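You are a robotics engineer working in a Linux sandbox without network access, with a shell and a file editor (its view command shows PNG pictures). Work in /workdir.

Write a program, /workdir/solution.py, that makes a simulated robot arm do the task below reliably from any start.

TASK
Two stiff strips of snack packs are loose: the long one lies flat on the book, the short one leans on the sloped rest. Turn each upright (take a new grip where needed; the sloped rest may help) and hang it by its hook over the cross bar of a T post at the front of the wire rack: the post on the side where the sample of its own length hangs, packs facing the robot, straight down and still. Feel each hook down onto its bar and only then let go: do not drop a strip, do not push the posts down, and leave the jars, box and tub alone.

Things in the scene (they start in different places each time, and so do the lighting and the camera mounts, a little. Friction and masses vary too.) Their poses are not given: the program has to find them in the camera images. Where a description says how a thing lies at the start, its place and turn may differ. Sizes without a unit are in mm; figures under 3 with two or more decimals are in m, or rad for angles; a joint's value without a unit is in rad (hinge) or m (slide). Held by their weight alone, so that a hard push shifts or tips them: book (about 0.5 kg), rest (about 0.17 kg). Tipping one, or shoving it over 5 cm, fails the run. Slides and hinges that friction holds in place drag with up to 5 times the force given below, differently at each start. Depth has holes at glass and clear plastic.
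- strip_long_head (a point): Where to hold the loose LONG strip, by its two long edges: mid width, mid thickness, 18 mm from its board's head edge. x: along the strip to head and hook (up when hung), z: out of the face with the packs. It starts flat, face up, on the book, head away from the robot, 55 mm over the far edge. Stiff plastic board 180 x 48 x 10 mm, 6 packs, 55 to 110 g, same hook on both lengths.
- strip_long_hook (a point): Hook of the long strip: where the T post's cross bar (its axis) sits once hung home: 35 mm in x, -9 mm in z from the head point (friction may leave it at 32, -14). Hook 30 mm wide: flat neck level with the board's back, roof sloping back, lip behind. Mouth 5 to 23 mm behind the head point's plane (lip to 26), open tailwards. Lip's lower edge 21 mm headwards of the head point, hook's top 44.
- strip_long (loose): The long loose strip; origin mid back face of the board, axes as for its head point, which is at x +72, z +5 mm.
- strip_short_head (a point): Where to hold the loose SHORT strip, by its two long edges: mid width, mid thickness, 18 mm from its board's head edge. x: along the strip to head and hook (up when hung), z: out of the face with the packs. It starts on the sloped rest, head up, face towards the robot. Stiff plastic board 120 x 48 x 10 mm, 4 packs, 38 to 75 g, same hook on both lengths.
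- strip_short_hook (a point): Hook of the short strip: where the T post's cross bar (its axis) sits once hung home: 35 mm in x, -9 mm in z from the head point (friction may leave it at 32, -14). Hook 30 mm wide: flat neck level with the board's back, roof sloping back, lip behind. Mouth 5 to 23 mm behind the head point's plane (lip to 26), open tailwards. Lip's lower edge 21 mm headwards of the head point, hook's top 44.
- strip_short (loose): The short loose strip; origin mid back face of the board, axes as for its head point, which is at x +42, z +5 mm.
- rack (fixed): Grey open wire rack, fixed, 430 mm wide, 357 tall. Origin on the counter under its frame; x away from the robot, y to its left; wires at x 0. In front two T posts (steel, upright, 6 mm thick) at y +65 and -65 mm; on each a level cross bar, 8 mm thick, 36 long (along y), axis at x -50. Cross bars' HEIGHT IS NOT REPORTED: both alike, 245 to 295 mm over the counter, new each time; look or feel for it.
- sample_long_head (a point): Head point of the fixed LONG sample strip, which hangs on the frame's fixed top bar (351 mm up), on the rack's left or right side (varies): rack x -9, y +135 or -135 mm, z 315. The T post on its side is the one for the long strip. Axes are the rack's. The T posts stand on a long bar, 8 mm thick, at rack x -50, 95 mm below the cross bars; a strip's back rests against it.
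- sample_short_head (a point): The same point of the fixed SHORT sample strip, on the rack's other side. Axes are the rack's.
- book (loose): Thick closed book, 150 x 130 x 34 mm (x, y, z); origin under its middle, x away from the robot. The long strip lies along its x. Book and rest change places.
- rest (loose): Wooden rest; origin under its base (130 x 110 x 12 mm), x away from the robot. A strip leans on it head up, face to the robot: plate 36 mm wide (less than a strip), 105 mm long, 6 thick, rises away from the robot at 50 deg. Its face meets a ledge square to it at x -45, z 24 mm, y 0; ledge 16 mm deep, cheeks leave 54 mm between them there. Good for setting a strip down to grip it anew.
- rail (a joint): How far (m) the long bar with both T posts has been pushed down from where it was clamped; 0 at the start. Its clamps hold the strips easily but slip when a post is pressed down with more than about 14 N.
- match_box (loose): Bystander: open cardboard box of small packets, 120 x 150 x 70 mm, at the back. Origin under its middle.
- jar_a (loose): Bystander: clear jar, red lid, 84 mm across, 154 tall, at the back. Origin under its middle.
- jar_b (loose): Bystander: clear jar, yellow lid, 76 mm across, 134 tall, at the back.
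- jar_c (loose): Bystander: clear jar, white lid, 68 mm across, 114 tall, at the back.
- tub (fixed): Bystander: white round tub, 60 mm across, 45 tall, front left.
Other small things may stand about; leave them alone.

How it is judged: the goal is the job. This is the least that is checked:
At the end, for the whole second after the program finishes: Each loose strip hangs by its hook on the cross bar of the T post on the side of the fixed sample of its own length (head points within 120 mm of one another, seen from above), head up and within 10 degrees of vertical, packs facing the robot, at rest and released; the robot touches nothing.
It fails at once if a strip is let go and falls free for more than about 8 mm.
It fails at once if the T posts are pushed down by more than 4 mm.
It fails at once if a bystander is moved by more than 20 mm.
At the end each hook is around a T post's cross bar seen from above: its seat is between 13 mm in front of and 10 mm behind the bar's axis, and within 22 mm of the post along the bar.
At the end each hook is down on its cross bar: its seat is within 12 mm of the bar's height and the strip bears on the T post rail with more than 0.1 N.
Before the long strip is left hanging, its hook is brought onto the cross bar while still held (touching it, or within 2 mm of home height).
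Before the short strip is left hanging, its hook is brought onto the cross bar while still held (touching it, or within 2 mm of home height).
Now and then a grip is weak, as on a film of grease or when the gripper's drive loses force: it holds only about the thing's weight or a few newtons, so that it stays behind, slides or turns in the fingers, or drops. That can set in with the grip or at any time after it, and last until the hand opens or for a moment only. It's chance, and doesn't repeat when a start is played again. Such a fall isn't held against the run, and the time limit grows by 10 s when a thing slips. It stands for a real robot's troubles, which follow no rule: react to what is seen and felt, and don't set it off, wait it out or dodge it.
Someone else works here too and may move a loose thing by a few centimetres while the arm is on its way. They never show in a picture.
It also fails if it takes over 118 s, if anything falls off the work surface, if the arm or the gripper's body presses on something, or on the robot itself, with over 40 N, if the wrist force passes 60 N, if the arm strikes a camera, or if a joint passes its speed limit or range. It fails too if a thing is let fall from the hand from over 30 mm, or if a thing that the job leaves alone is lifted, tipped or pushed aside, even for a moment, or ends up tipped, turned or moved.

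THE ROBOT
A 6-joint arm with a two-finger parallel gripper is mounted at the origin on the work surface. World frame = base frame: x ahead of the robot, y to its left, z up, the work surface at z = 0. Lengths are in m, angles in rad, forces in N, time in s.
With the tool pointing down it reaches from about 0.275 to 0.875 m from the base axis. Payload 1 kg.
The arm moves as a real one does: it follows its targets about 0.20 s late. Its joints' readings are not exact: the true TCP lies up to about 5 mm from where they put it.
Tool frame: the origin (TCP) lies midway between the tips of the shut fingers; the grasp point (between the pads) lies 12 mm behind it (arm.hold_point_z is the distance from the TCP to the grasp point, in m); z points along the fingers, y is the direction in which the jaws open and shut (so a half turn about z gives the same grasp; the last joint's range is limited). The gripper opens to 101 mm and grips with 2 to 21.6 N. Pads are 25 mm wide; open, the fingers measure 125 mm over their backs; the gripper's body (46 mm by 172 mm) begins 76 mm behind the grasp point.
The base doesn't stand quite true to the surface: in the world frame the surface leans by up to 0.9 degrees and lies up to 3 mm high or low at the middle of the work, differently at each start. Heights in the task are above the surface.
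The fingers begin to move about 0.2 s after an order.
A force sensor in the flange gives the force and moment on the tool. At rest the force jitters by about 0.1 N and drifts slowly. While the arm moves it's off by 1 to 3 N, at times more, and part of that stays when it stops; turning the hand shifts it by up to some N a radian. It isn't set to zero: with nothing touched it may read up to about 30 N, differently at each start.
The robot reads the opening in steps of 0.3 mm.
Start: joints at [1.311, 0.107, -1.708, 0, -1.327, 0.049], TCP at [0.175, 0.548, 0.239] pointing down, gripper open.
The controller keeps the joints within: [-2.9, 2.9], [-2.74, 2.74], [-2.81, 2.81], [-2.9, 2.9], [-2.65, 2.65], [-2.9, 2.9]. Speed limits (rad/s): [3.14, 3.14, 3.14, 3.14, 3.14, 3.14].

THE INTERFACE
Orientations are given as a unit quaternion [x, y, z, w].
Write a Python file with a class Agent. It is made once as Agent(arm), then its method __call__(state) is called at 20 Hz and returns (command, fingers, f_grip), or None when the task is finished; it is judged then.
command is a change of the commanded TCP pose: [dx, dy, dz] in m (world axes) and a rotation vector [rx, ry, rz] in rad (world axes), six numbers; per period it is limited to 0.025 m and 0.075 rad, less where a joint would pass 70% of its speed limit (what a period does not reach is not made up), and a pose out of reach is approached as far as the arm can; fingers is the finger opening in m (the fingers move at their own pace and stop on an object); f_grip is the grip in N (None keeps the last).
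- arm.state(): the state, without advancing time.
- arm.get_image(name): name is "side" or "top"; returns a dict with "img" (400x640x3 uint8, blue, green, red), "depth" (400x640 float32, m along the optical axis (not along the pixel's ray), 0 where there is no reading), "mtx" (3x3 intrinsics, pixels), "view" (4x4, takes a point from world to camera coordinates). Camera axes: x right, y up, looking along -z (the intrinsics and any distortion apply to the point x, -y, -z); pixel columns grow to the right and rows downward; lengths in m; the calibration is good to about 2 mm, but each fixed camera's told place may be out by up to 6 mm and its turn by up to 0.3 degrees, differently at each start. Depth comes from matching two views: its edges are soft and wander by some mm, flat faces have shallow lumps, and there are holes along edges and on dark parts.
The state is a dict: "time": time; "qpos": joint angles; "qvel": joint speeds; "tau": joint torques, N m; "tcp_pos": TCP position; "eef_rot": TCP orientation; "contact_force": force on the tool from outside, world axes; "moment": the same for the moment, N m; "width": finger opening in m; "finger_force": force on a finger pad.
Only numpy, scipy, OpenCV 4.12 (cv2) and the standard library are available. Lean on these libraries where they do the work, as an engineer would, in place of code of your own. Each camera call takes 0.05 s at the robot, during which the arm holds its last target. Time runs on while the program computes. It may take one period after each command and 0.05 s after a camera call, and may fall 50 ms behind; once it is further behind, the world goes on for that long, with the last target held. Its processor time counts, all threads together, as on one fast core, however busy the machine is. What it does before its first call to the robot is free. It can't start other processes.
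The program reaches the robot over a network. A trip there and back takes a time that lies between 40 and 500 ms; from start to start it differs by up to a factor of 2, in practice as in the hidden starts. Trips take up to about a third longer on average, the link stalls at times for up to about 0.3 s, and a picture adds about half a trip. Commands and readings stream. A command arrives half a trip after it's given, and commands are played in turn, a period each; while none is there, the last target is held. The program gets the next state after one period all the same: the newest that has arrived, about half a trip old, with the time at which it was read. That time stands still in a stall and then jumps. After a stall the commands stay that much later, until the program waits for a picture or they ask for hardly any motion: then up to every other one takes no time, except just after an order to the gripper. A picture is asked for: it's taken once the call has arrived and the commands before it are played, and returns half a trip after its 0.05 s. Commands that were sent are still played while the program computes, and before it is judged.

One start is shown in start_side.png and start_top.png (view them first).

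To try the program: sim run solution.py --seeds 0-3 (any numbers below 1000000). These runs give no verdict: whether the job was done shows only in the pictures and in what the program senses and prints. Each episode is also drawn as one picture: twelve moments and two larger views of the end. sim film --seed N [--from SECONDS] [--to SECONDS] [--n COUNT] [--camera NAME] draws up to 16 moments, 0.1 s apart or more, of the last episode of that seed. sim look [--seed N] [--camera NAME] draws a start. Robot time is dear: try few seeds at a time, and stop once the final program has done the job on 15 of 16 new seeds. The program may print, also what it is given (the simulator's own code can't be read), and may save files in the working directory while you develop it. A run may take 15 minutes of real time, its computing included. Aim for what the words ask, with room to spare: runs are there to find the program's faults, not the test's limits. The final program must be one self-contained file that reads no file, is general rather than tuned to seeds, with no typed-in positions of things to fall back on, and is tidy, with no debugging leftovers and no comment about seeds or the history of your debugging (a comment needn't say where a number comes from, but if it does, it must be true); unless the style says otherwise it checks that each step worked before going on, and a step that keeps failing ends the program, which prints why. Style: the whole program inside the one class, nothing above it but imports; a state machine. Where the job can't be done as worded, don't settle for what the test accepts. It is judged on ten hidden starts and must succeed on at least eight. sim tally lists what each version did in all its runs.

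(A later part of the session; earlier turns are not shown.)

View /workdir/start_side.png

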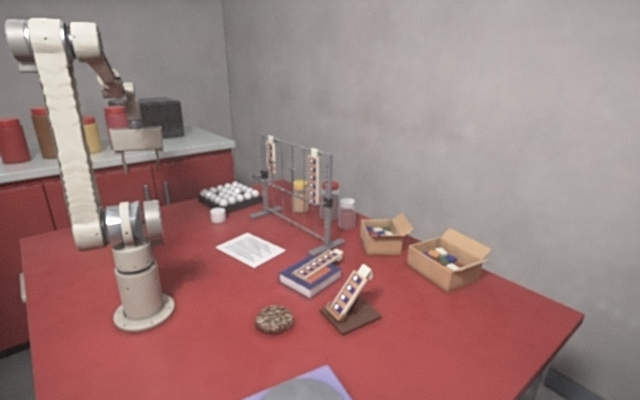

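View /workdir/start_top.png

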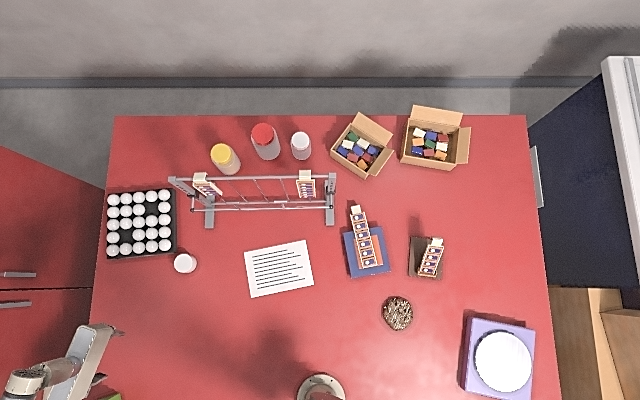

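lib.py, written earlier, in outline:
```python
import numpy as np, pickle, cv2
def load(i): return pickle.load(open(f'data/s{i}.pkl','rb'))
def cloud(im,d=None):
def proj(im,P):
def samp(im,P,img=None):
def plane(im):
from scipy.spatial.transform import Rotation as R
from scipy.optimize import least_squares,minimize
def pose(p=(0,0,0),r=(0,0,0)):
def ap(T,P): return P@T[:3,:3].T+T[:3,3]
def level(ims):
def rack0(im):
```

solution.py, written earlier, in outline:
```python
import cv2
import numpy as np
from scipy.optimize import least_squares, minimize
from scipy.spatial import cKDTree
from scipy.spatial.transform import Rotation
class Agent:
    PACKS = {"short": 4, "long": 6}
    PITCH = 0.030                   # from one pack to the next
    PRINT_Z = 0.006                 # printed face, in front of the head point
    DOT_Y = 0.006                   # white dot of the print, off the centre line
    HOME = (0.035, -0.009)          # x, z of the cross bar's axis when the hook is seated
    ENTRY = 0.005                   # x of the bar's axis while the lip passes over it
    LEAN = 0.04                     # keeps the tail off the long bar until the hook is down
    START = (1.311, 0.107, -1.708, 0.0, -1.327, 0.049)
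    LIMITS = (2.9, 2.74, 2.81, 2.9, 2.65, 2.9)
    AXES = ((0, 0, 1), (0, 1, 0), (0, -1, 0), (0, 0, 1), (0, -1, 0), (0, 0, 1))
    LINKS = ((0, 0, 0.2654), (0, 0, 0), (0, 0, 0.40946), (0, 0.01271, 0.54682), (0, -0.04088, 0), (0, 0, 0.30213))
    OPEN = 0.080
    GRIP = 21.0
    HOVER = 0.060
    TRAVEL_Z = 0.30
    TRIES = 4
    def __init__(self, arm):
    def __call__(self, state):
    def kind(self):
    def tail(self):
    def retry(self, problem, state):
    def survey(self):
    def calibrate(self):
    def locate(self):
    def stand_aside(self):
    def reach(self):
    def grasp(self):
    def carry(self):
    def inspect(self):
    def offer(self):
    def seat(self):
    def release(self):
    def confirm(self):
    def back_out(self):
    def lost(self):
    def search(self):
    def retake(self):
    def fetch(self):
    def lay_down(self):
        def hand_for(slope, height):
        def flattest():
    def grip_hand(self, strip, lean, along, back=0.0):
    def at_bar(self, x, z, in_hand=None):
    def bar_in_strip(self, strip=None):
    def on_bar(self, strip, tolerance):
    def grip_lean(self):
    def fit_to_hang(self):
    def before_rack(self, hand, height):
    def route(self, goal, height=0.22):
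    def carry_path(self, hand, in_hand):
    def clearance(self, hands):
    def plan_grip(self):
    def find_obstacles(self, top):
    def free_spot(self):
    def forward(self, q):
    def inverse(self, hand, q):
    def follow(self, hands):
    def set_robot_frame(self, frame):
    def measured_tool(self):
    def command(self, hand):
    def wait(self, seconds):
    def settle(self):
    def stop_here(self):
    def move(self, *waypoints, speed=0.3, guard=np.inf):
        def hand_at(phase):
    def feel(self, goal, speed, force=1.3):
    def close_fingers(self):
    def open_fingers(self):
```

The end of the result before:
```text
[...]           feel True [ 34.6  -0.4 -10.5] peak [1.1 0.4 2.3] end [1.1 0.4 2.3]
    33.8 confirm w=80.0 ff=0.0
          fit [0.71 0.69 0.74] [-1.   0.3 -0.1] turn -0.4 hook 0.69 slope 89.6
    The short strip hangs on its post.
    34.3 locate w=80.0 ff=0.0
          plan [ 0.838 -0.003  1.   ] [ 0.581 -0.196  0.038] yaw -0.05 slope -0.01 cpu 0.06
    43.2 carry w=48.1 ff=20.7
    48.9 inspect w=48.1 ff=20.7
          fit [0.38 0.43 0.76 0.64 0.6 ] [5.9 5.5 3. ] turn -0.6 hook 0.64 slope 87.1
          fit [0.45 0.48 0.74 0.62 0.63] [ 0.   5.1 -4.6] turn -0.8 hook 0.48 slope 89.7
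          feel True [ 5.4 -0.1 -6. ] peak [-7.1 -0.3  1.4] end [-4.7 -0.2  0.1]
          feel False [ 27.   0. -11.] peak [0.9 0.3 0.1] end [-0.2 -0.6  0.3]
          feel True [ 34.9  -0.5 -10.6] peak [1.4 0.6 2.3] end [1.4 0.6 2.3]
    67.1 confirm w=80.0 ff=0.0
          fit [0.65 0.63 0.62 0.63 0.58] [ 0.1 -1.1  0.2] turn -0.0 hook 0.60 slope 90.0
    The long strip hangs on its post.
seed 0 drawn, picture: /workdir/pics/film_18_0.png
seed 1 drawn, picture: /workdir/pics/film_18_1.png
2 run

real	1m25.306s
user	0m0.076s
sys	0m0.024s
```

View /workdir/pics/film_18_0.png

```bash
cd /workdir; cat > show.py <<'E'
from lib import *
import sys
from solution import Agent
class A: hold_point_z=.0115
a=Agent(A())
rows=[]
for seed in sys.argv[2:]:
  d=pickle.load(open(f'data/r{seed}.pkl','rb'));o={'top':[],'side':[]}
  for im in d['I']:
    if im['state'] not in sys.argv[1]:continue
    c=im['T'][:3,3] if 'T' in im else im['hand'][:3];n=80 if 'T' in im else 160;k=400/n
    u,v=proj(im,c-[0,0,.04]);g=cv2.getRectSubPix(im['img'],(n,n),(u,v));g=cv2.resize(np.clip(g*(125/g.mean()),0,255).astype('u1'),(400,400),interpolation=cv2.INTER_CUBIC)
    if 'T' in im:
      t=.03*a.PACKS[im['kind']]-.018
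      for p in [(.018,.024,.005),(.018,-.024,.005),(-t,.024,.005),(-t,-.024,.005),(.044,.015,-.005),(.044,-.015,-.005),(.036,.015,-.026),(.036,-.015,-.026)]:
        x=(proj(im,ap(im['T'],np.array(p)))-[u,v])*k+199.5;cv2.circle(g,tuple(x.round().astype(int)),2,(0,255,0),-1)
    cv2.putText(g,'%s %s %.1f'%(seed,im['state'],im['t']),(4,16),0,.55,(255,255,0),1);o[im['name']].append(g)
  rows+=[np.hstack(x) for x in zip(o['top'],o['side'])]
if len(rows)%2:rows.append(rows[0]*0)
cv2.imwrite('pics/a.png',np.vstack([np.hstack(rows[i:i+2]) for i in range(0,len(rows),2)]))
E
python3 show.py inspect,confirm 0 1; cat > tl.py <<'E'
from lib import *
import sys
d=pickle.load(open(f'data/r{sys.argv[1]}.pkl','rb'));last=None
for n,st,h,q in d['L']:
    if n!=last:print(n,round(st['time'],1),st['qpos'].round(2));last=n;f0=st['contact_force']
    if len(sys.argv)>2 and float(sys.argv[2])<st['time']<float(sys.argv[3]):
        T=np.linalg.inv(d['to_robot'])@pose(st['tcp_pos'],R.from_quat(st['eef_rot']).as_rotvec());m=T[:3,3]-.0115*T[:3,2]
        print('  %.2f'%st['time'],(h[:3]*1e3).round(1),(m*1e3).round(1),(st['contact_force']-f0).round(1),round(st['width']*1e3,1),round(st['finger_force'],1))
E
python3 tl.py 0 20 25
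```

View /workdir/pics/a.png

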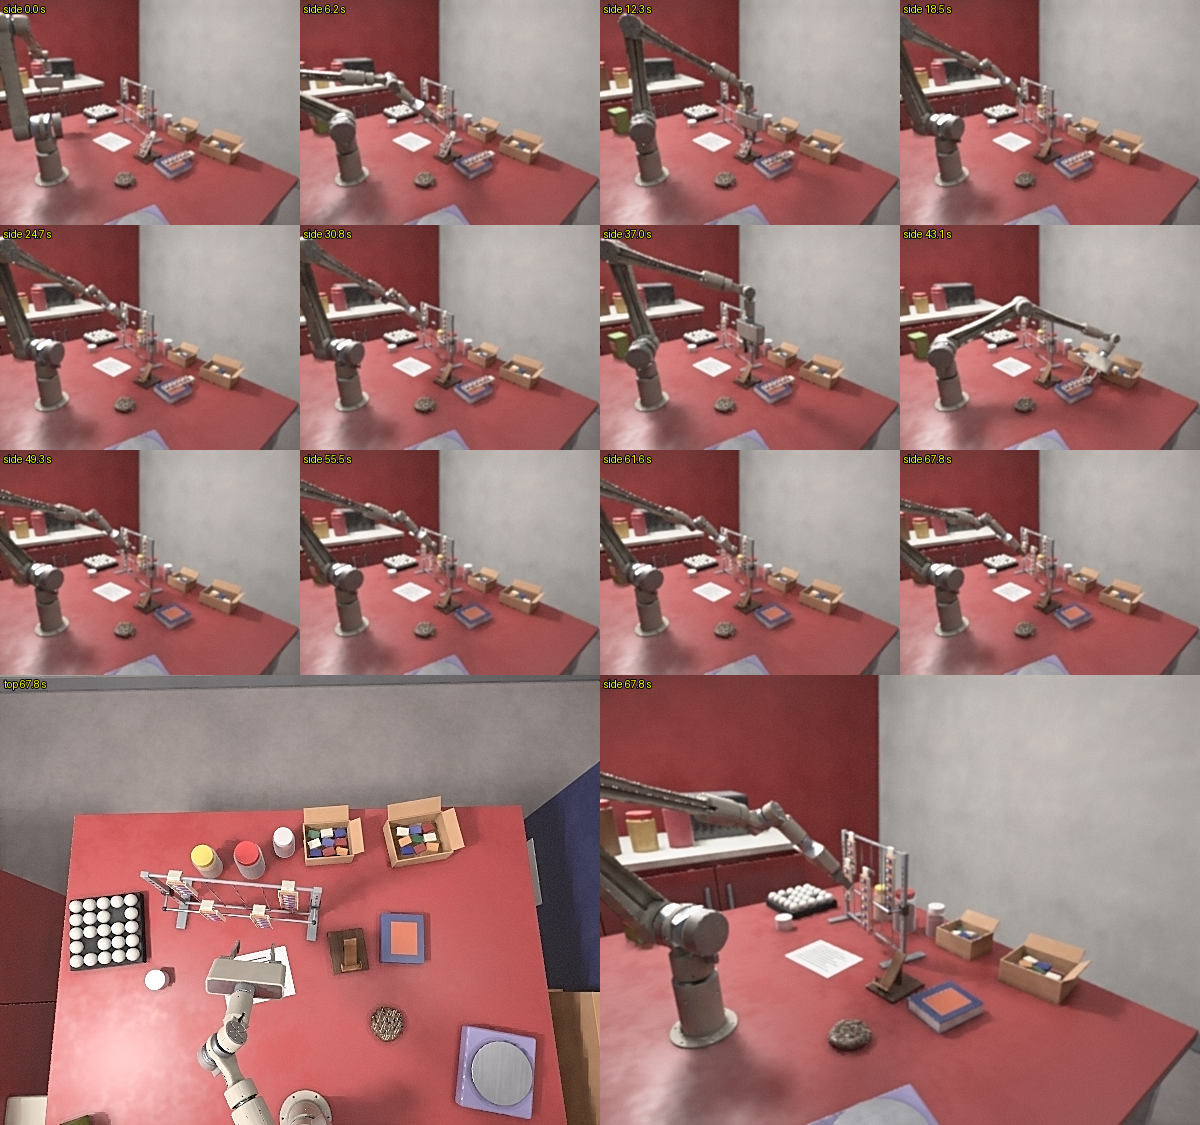

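```text
survey 0.0 [ 1.31  0.12 -1.72  0.   -1.33  0.05]
calibrate 0.0 [ 1.31  0.12 -1.72  0.   -1.33  0.05]
locate 4.3 [-0.22 -0.88 -2.61  0.24 -0.69 -0.34]
reach 4.8 [-0.22 -0.88 -2.61  0.24 -0.69 -0.34]
grasp 8.2 [-0.24 -0.02 -2.01  0.03 -1.12 -0.36]
carry 12.2 [-0.24  0.05 -2.05  0.03 -0.99 -0.38]
inspect 15.9 [ 0.73 -0.31 -2.18 -0.55 -0.92  1.11]
offer 17.8 [ 0.71 -0.26 -2.18 -0.68 -0.83  1.2 ]
  20.02 [561.1 239.7 264.9] [559.3 240.1 265.3] [0.  0.6 0.3] 47.9 21.0
  20.07 [561.3 239.7 264.9] [559.4 240.1 265.3] [0.1 0.7 0.5] 47.9 21.0
  20.14 [561.5 239.7 264.9] [559.6 240.  265.3] [-0.1  0.2  0.6] 47.9 21.0
  20.19 [561.7 239.6 264.9] [559.8 240.  265.3] [0.2 0.5 0.6] 47.9 21.0
  20.24 [561.9 239.6 264.9] [559.9 240.  265.3] [-0.1  0.4  0.5] 47.9 21.0
  20.26 [562.1 239.6 264.9] [560.  240.  265.3] [0.2 0.6 0.4] 47.9 21.0
  20.30 [562.3 239.6 264.9] [560.2 239.9 265.3] [-0.1  0.3  0.6] 47.9 21.0
  20.38 [562.5 239.5 264.9] [560.5 239.9 265.3] [0.1 0.2 0.4] 47.9 21.0
  20.43 [562.7 239.5 264.9] [560.7 239.9 265.2] [0.3 0.  0.3] 47.9 21.0
  20.49 [562.9 239.5 264.8] [560.9 239.9 265.2] [-0.1  0.1 -0. ] 47.9 21.0
  20.52 [563.1 239.5 264.8] [561.  239.8 265.2] [-0.   0.1  0.3] 47.9 21.0
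  20.59 [563.3 239.5 264.8] [561.3 239.8 265.2] [0.7 0.1 0.2] 47.9 21.0
  20.60 [563.5 239.4 264.8] [561.3 239.8 265.2] [0.5 0.1 0.3] 47.9 21.0
  20.68 [563.7 239.4 264.8] [561.7 239.8 265.2] [0.4 0.  0.3] 47.9 21.0
  20.73 [563.9 239.4 264.8] [561.8 239.7 265.2] [-0.1  0.5  0. ] 47.9 21.0
  20.78 [564.1 239.4 264.8] [562.  239.7 265.2] [-0.1  0.2  0.2] 47.9 21.0
  20.82 [564.3 239.3 264.8] [562.2 239.7 265.2] [0.1 0.3 0.4] 47.9 21.0
  20.88 [564.5 239.3 264.8] [562.4 239.7 265.2] [-0.1  0.1  0.5] 47.9 21.0
  20.93 [564.7 239.3 264.8] [562.6 239.6 265.2] [-0.1  0.2 -0.2] 47.9 21.0
  20.99 [564.9 239.3 264.8] [562.9 239.6 265.2] [-0.1  0.2  0.3] 47.9 21.0
  21.04 [565.  239.2 264.8] [563.  239.6 265.1] [-0.3  0.2  0.4] 47.9 21.0
  21.09 [565.2 239.2 264.8] [563.2 239.6 265.1] [0.2 0.2 0.3] 47.9 21.0
  21.14 [565.4 239.2 264.7] [563.4 239.6 265.1] [-0.3  0.4  0.5] 47.9 21.0
  21.19 [565.6 239.2 264.7] [563.6 239.5 265.1] [0.1 0.2 0.6] 47.9 21.0
  21.23 [565.8 239.2 264.7] [563.8 239.5 265.1] [0.3 0.1 0.4] 47.9 21.0
  21.29 [566.  239.1 264.7] [563.8 239.5 265. ] [-0.6  0.7  0.4] 47.9 21.0
  21.32 [566.2 239.1 264.7] [563.9 239.5 264.9] [-1.1  0.4  0.5] 47.9 21.0
  21.39 [563.9 239.5 264.7] [563.9 239.5 264.7] [-2.3  0.5  1.3] 47.9 21.0
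  21.44 [563.9 239.5 264.7] [563.9 239.5 264.6] [-3.1  0.9  1.5] 47.9 21.0
  21.48 [563.9 239.5 264.7] [563.9 239.5 264.5] [-3.8  0.8  1.5] 47.9 21.0
  21.52 [563.9 239.5 264.7] [563.9 239.5 264.5] [-4.5  0.7  2. ] 47.9 21.0
  21.58 [563.9 239.5 264.7] [563.9 239.5 264.5] [-6.2  0.9  1.9] 47.9 21.0
  21.64 [563.9 239.5 264.7] [563.9 239.5 264.4] [-7.1  1.1  2.3] 47.9 21.0
  21.68 [563.9 239.5 264.7] [563.9 239.5 264.4] [-7.4  1.1  2.2] 47.9 21.0
  21.73 [563.9 239.5 264.7] [563.9 239.5 264.3] [-7.9  1.1  2.5] 47.9 21.0
  21.77 [563.9 239.5 264.7] [563.9 239.5 264.3] [-7.7  0.9  2.5] 47.9 21.0
  21.84 [563.9 239.5 264.7] [563.9 239.5 264.3] [-6.5  1.   2.2] 47.9 21.0
  21.88 [563.9 239.5 264.7] [563.9 239.5 264.3] [-6.1  0.6  1.2] 47.9 21.0
seat 21.9 [ 0.64 -0.17 -2.12 -0.69 -0.77  1.17]
  21.93 [563.7 239.5 264.7] [563.9 239.5 264.3] [0. 0. 0.] 47.9 21.0
  21.98 [563.3 239.5 264.8] [563.9 239.5 264.3] [ 0.6 -0.  -0. ] 47.9 21.0
  22.03 [562.9 239.5 264.8] [563.9 239.5 264.3] [ 1.   0.  -0.2] 47.9 21.0
  22.09 [562.4 239.6 264.8] [563.9 239.5 264.3] [ 1.1  0.  -0.4] 47.9 21.0
  22.13 [562.  239.6 264.8] [563.9 239.5 264.3] [ 1.2 -0.  -0.6] 47.9 21.0
  22.15 [561.9 239.6 264.8] [563.9 239.5 264.3] [ 1.   0.2 -0.9] 47.9 21.0
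  22.15 [561.9 239.6 264.8] [563.9 239.5 264.3] [ 1.   0.2 -0.9] 47.9 21.0
  22.15 [561.9 239.6 264.8] [563.9 239.5 264.3] [ 1.   0.2 -0.9] 47.9 21.0
  22.15 [561.9 239.6 264.8] [563.9 239.5 264.3] [ 1.   0.2 -0.9] 47.9 21.0
  22.38 [561.9 239.6 264.8] [563.9 239.5 264.4] [ 2.8  0.2 -1.6] 47.9 21.0
  22.43 [561.9 239.6 264.8] [563.9 239.4 264.6] [ 3.3  0.2 -1.3] 47.9 21.0
  22.48 [561.9 239.6 264.8] [563.9 239.3 265. ] [ 2.9 -0.6 -1.3] 47.9 21.0
  22.52 [561.9 239.6 264.8] [563.9 239.4 265.2] [ 3.3 -0.3 -1.6] 47.9 21.0
  22.57 [561.9 239.6 264.8] [563.9 239.4 265.4] [ 3.4 -0.2 -1.3] 47.9 21.0
  22.63 [561.9 239.6 264.8] [563.9 239.5 265.7] [ 4.2 -0.8 -1.7] 47.9 21.0
  22.66 [561.9 239.6 264.8] [563.9 239.6 266. ] [ 4.4 -0.7 -1.4] 47.9 21.0
  22.73 [561.9 239.6 264.8] [564.  239.8 266.7] [ 5.4 -1.  -1.5] 47.9 21.0
  22.77 [561.9 239.6 264.8] [563.8 239.9 267.1] [ 5.8 -0.9 -1.4] 47.9 21.0
  22.84 [561.9 239.6 264.8] [563.3 239.9 266.8] [ 6.  -0.5 -1.1] 47.9 21.0
  22.89 [561.9 239.6 264.8] [562.9 239.7 266.3] [ 6.1 -0.1 -0.9] 47.9 21.0
  22.93 [561.9 239.6 264.8] [562.7 239.7 266. ] [ 5.7 -0.5 -0.8] 47.9 21.0
  22.95 [561.9 239.6 264.8] [562.6 239.7 265.8] [ 5.6 -0.6 -1.1] 47.9 21.0
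  23.03 [561.9 239.6 264.8] [562.3 239.7 265.6] [ 5.6 -1.  -0.9] 47.9 21.0
  23.09 [561.9 239.6 264.8] [562.2 239.8 265.5] [ 5.9 -1.1 -0.9] 47.9 21.0
  23.14 [561.9 239.6 264.4] [562.2 239.8 265.5] [ 5.8 -0.7 -1.1] 47.9 21.0
  23.17 [561.8 239.6 264. ] [562.1 239.8 265.4] [ 5.8 -0.9 -1.1] 47.9 21.0
  23.23 [561.8 239.6 263.6] [562.  239.8 265.3] [ 5.6 -0.9 -0.7] 47.9 21.0
  23.29 [561.8 239.6 263.2] [562.  239.8 265.2] [ 5.8 -0.5 -0.9] 47.9 21.0
  23.34 [561.8 239.6 262.8] [562.  239.8 265.2] [ 5.8 -0.8 -1.1] 47.9 21.0
  23.39 [561.8 239.6 262.4] [562.  239.8 265.2] [ 5.5 -0.7 -1.3] 47.9 21.0
  23.43 [561.8 239.6 262. ] [561.9 239.8 265.2] [ 5.7 -0.7 -0.9] 47.9 21.0
  23.48 [561.7 239.6 261.6] [561.9 239.8 265.2] [ 5.7 -1.1 -1. ] 47.9 21.0
  23.54 [561.7 239.6 261.2] [561.9 239.7 265.1] [ 5.7 -0.5 -0.7] 47.9 21.0
  23.58 [561.7 239.6 260.8] [561.8 239.7 265. ] [ 6.1 -0.8 -1.2] 47.9 21.0
  23.62 [561.7 239.6 260.4] [561.8 239.7 264.8] [ 5.6 -1.  -1.2] 47.9 21.0
  23.69 [561.7 239.6 260. ] [561.7 239.7 264.5] [ 5.2 -1.2 -0.8] 47.9 21.0
  23.73 [561.7 239.6 259.6] [561.8 239.7 264.4] [ 5.4 -1.2 -0.9] 47.9 21.0
  23.77 [561.7 239.6 259.2] [561.8 239.7 264.2] [ 5.6 -0.9 -0.8] 47.9 21.0
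  23.81 [561.6 239.6 258.8] [561.8 239.8 264. ] [ 5.7 -0.7 -0.9] 47.9 21.0
  23.88 [561.6 239.7 258.4] [561.8 239.8 263.3] [ 5.7 -0.8 -0.1] 47.9 21.0
  23.94 [561.6 239.7 258. ] [561.7 239.7 262.6] [ 6.3 -0.5 -0.7] 47.9 21.0
  23.98 [561.6 239.7 257.6] [561.7 239.7 262.2] [ 5.6 -0.8 -0.9] 47.9 21.0
  24.03 [561.6 239.7 257.2] [561.7 239.8 261.7] [ 5.6 -1.  -1.3] 47.9 21.0
  24.06 [561.6 239.7 256.8] [561.7 239.8 261.5] [ 5.7 -0.8 -1.5] 47.9 21.0
  24.06 [561.5 239.7 256.4] [561.7 239.8 261.5] [ 5.7 -0.8 -1.5] 47.9 21.0
  24.06 [561.5 239.7 256. ] [561.7 239.8 261.5] [ 5.7 -0.8 -1.5] 47.9 21.0
  24.06 [561.5 239.7 255.6] [561.7 239.8 261.5] [ 5.7 -0.8 -1.5] 47.9 21.0
  24.06 [561.5 239.7 255.2] [561.7 239.8 261.5] [ 5.7 -0.8 -1.5] 47.9 21.0
  24.33 [561.5 239.7 254.9] [561.7 239.8 259.3] [ 5.9 -1.2 -0.6] 47.9 21.0
  24.39 [561.5 239.7 254.5] [561.6 239.8 258.9] [ 5.7 -0.8 -0.7] 47.9 21.0
  24.43 [561.4 239.7 254.1] [561.6 239.8 258.7] [ 5.8 -1.1 -0.4] 47.9 21.0
  24.45 [561.4 239.7 253.7] [561.6 239.8 258.6] [ 5.7 -1.1 -0.8] 47.9 21.0
  24.53 [561.4 239.7 253.3] [561.6 239.8 258.5] [ 5.6 -1.  -0.5] 47.9 21.0
  24.57 [561.4 239.7 252.9] [561.7 239.9 258.4] [ 5.7 -0.7 -0.7] 47.9 21.0
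  24.63 [561.4 239.7 252.5] [561.7 239.9 258.2] [ 5.5 -0.5 -0.9] 47.9 21.0
  24.67 [561.4 239.7 252.1] [561.7 239.9 258. ] [ 5.2 -0.5 -0.7] 47.9 21.0
  24.73 [561.4 239.7 251.7] [561.6 239.8 257.4] [ 4.9 -0.8 -0.6] 47.9 21.0
  24.78 [561.3 239.7 251.3] [561.6 239.8 257. ] [ 5.  -0.5 -0.8] 47.9 21.0
  24.83 [561.3 239.7 250.9] [561.5 239.8 256.6] [ 5.4 -0.4 -0.7] 47.9 21.0
  24.89 [561.3 239.7 250.5] [561.5 239.8 256.2] [ 5.6 -0.5 -1. ] 47.9 21.0
  24.94 [561.3 239.7 250.1] [561.5 239.8 255.8] [ 5.7 -0.6 -1.1] 47.9 21.0
  24.98 [561.3 239.7 249.7] [561.5 239.8 255.5] [ 5.9 -1.  -0.9] 47.9 21.0
release 30.4 [ 0.65 -0.15 -2.16 -0.74 -0.72  1.23]
confirm 32.1 [ 0.72 -0.25 -2.22 -0.73 -0.79  1.27]
locate 32.8 [ 0.79 -0.32 -2.26 -0.73 -0.86  1.3 ]
reach 33.7 [ 0.79 -0.32 -2.26 -0.73 -0.86  1.3 ]
grasp 38.7 [-0.32  1.28 -0.52 -0.24 -2.15 -0.33]
carry 42.6 [-0.34  1.16 -0.8  -0.23 -1.99 -0.3 ]
inspect 47.6 [ 0.47 -0.56 -2.31 -0.41 -0.9   0.77]
offer 49.8 [ 0.45 -0.49 -2.34 -0.52 -0.75  0.86]
seat 54.5 [ 0.39 -0.36 -2.27 -0.52 -0.66  0.84]
release 63.0 [ 0.4  -0.34 -2.31 -0.58 -0.6   0.9 ]
confirm 64.7 [ 0.46 -0.48 -2.39 -0.57 -0.7   0.93]
```

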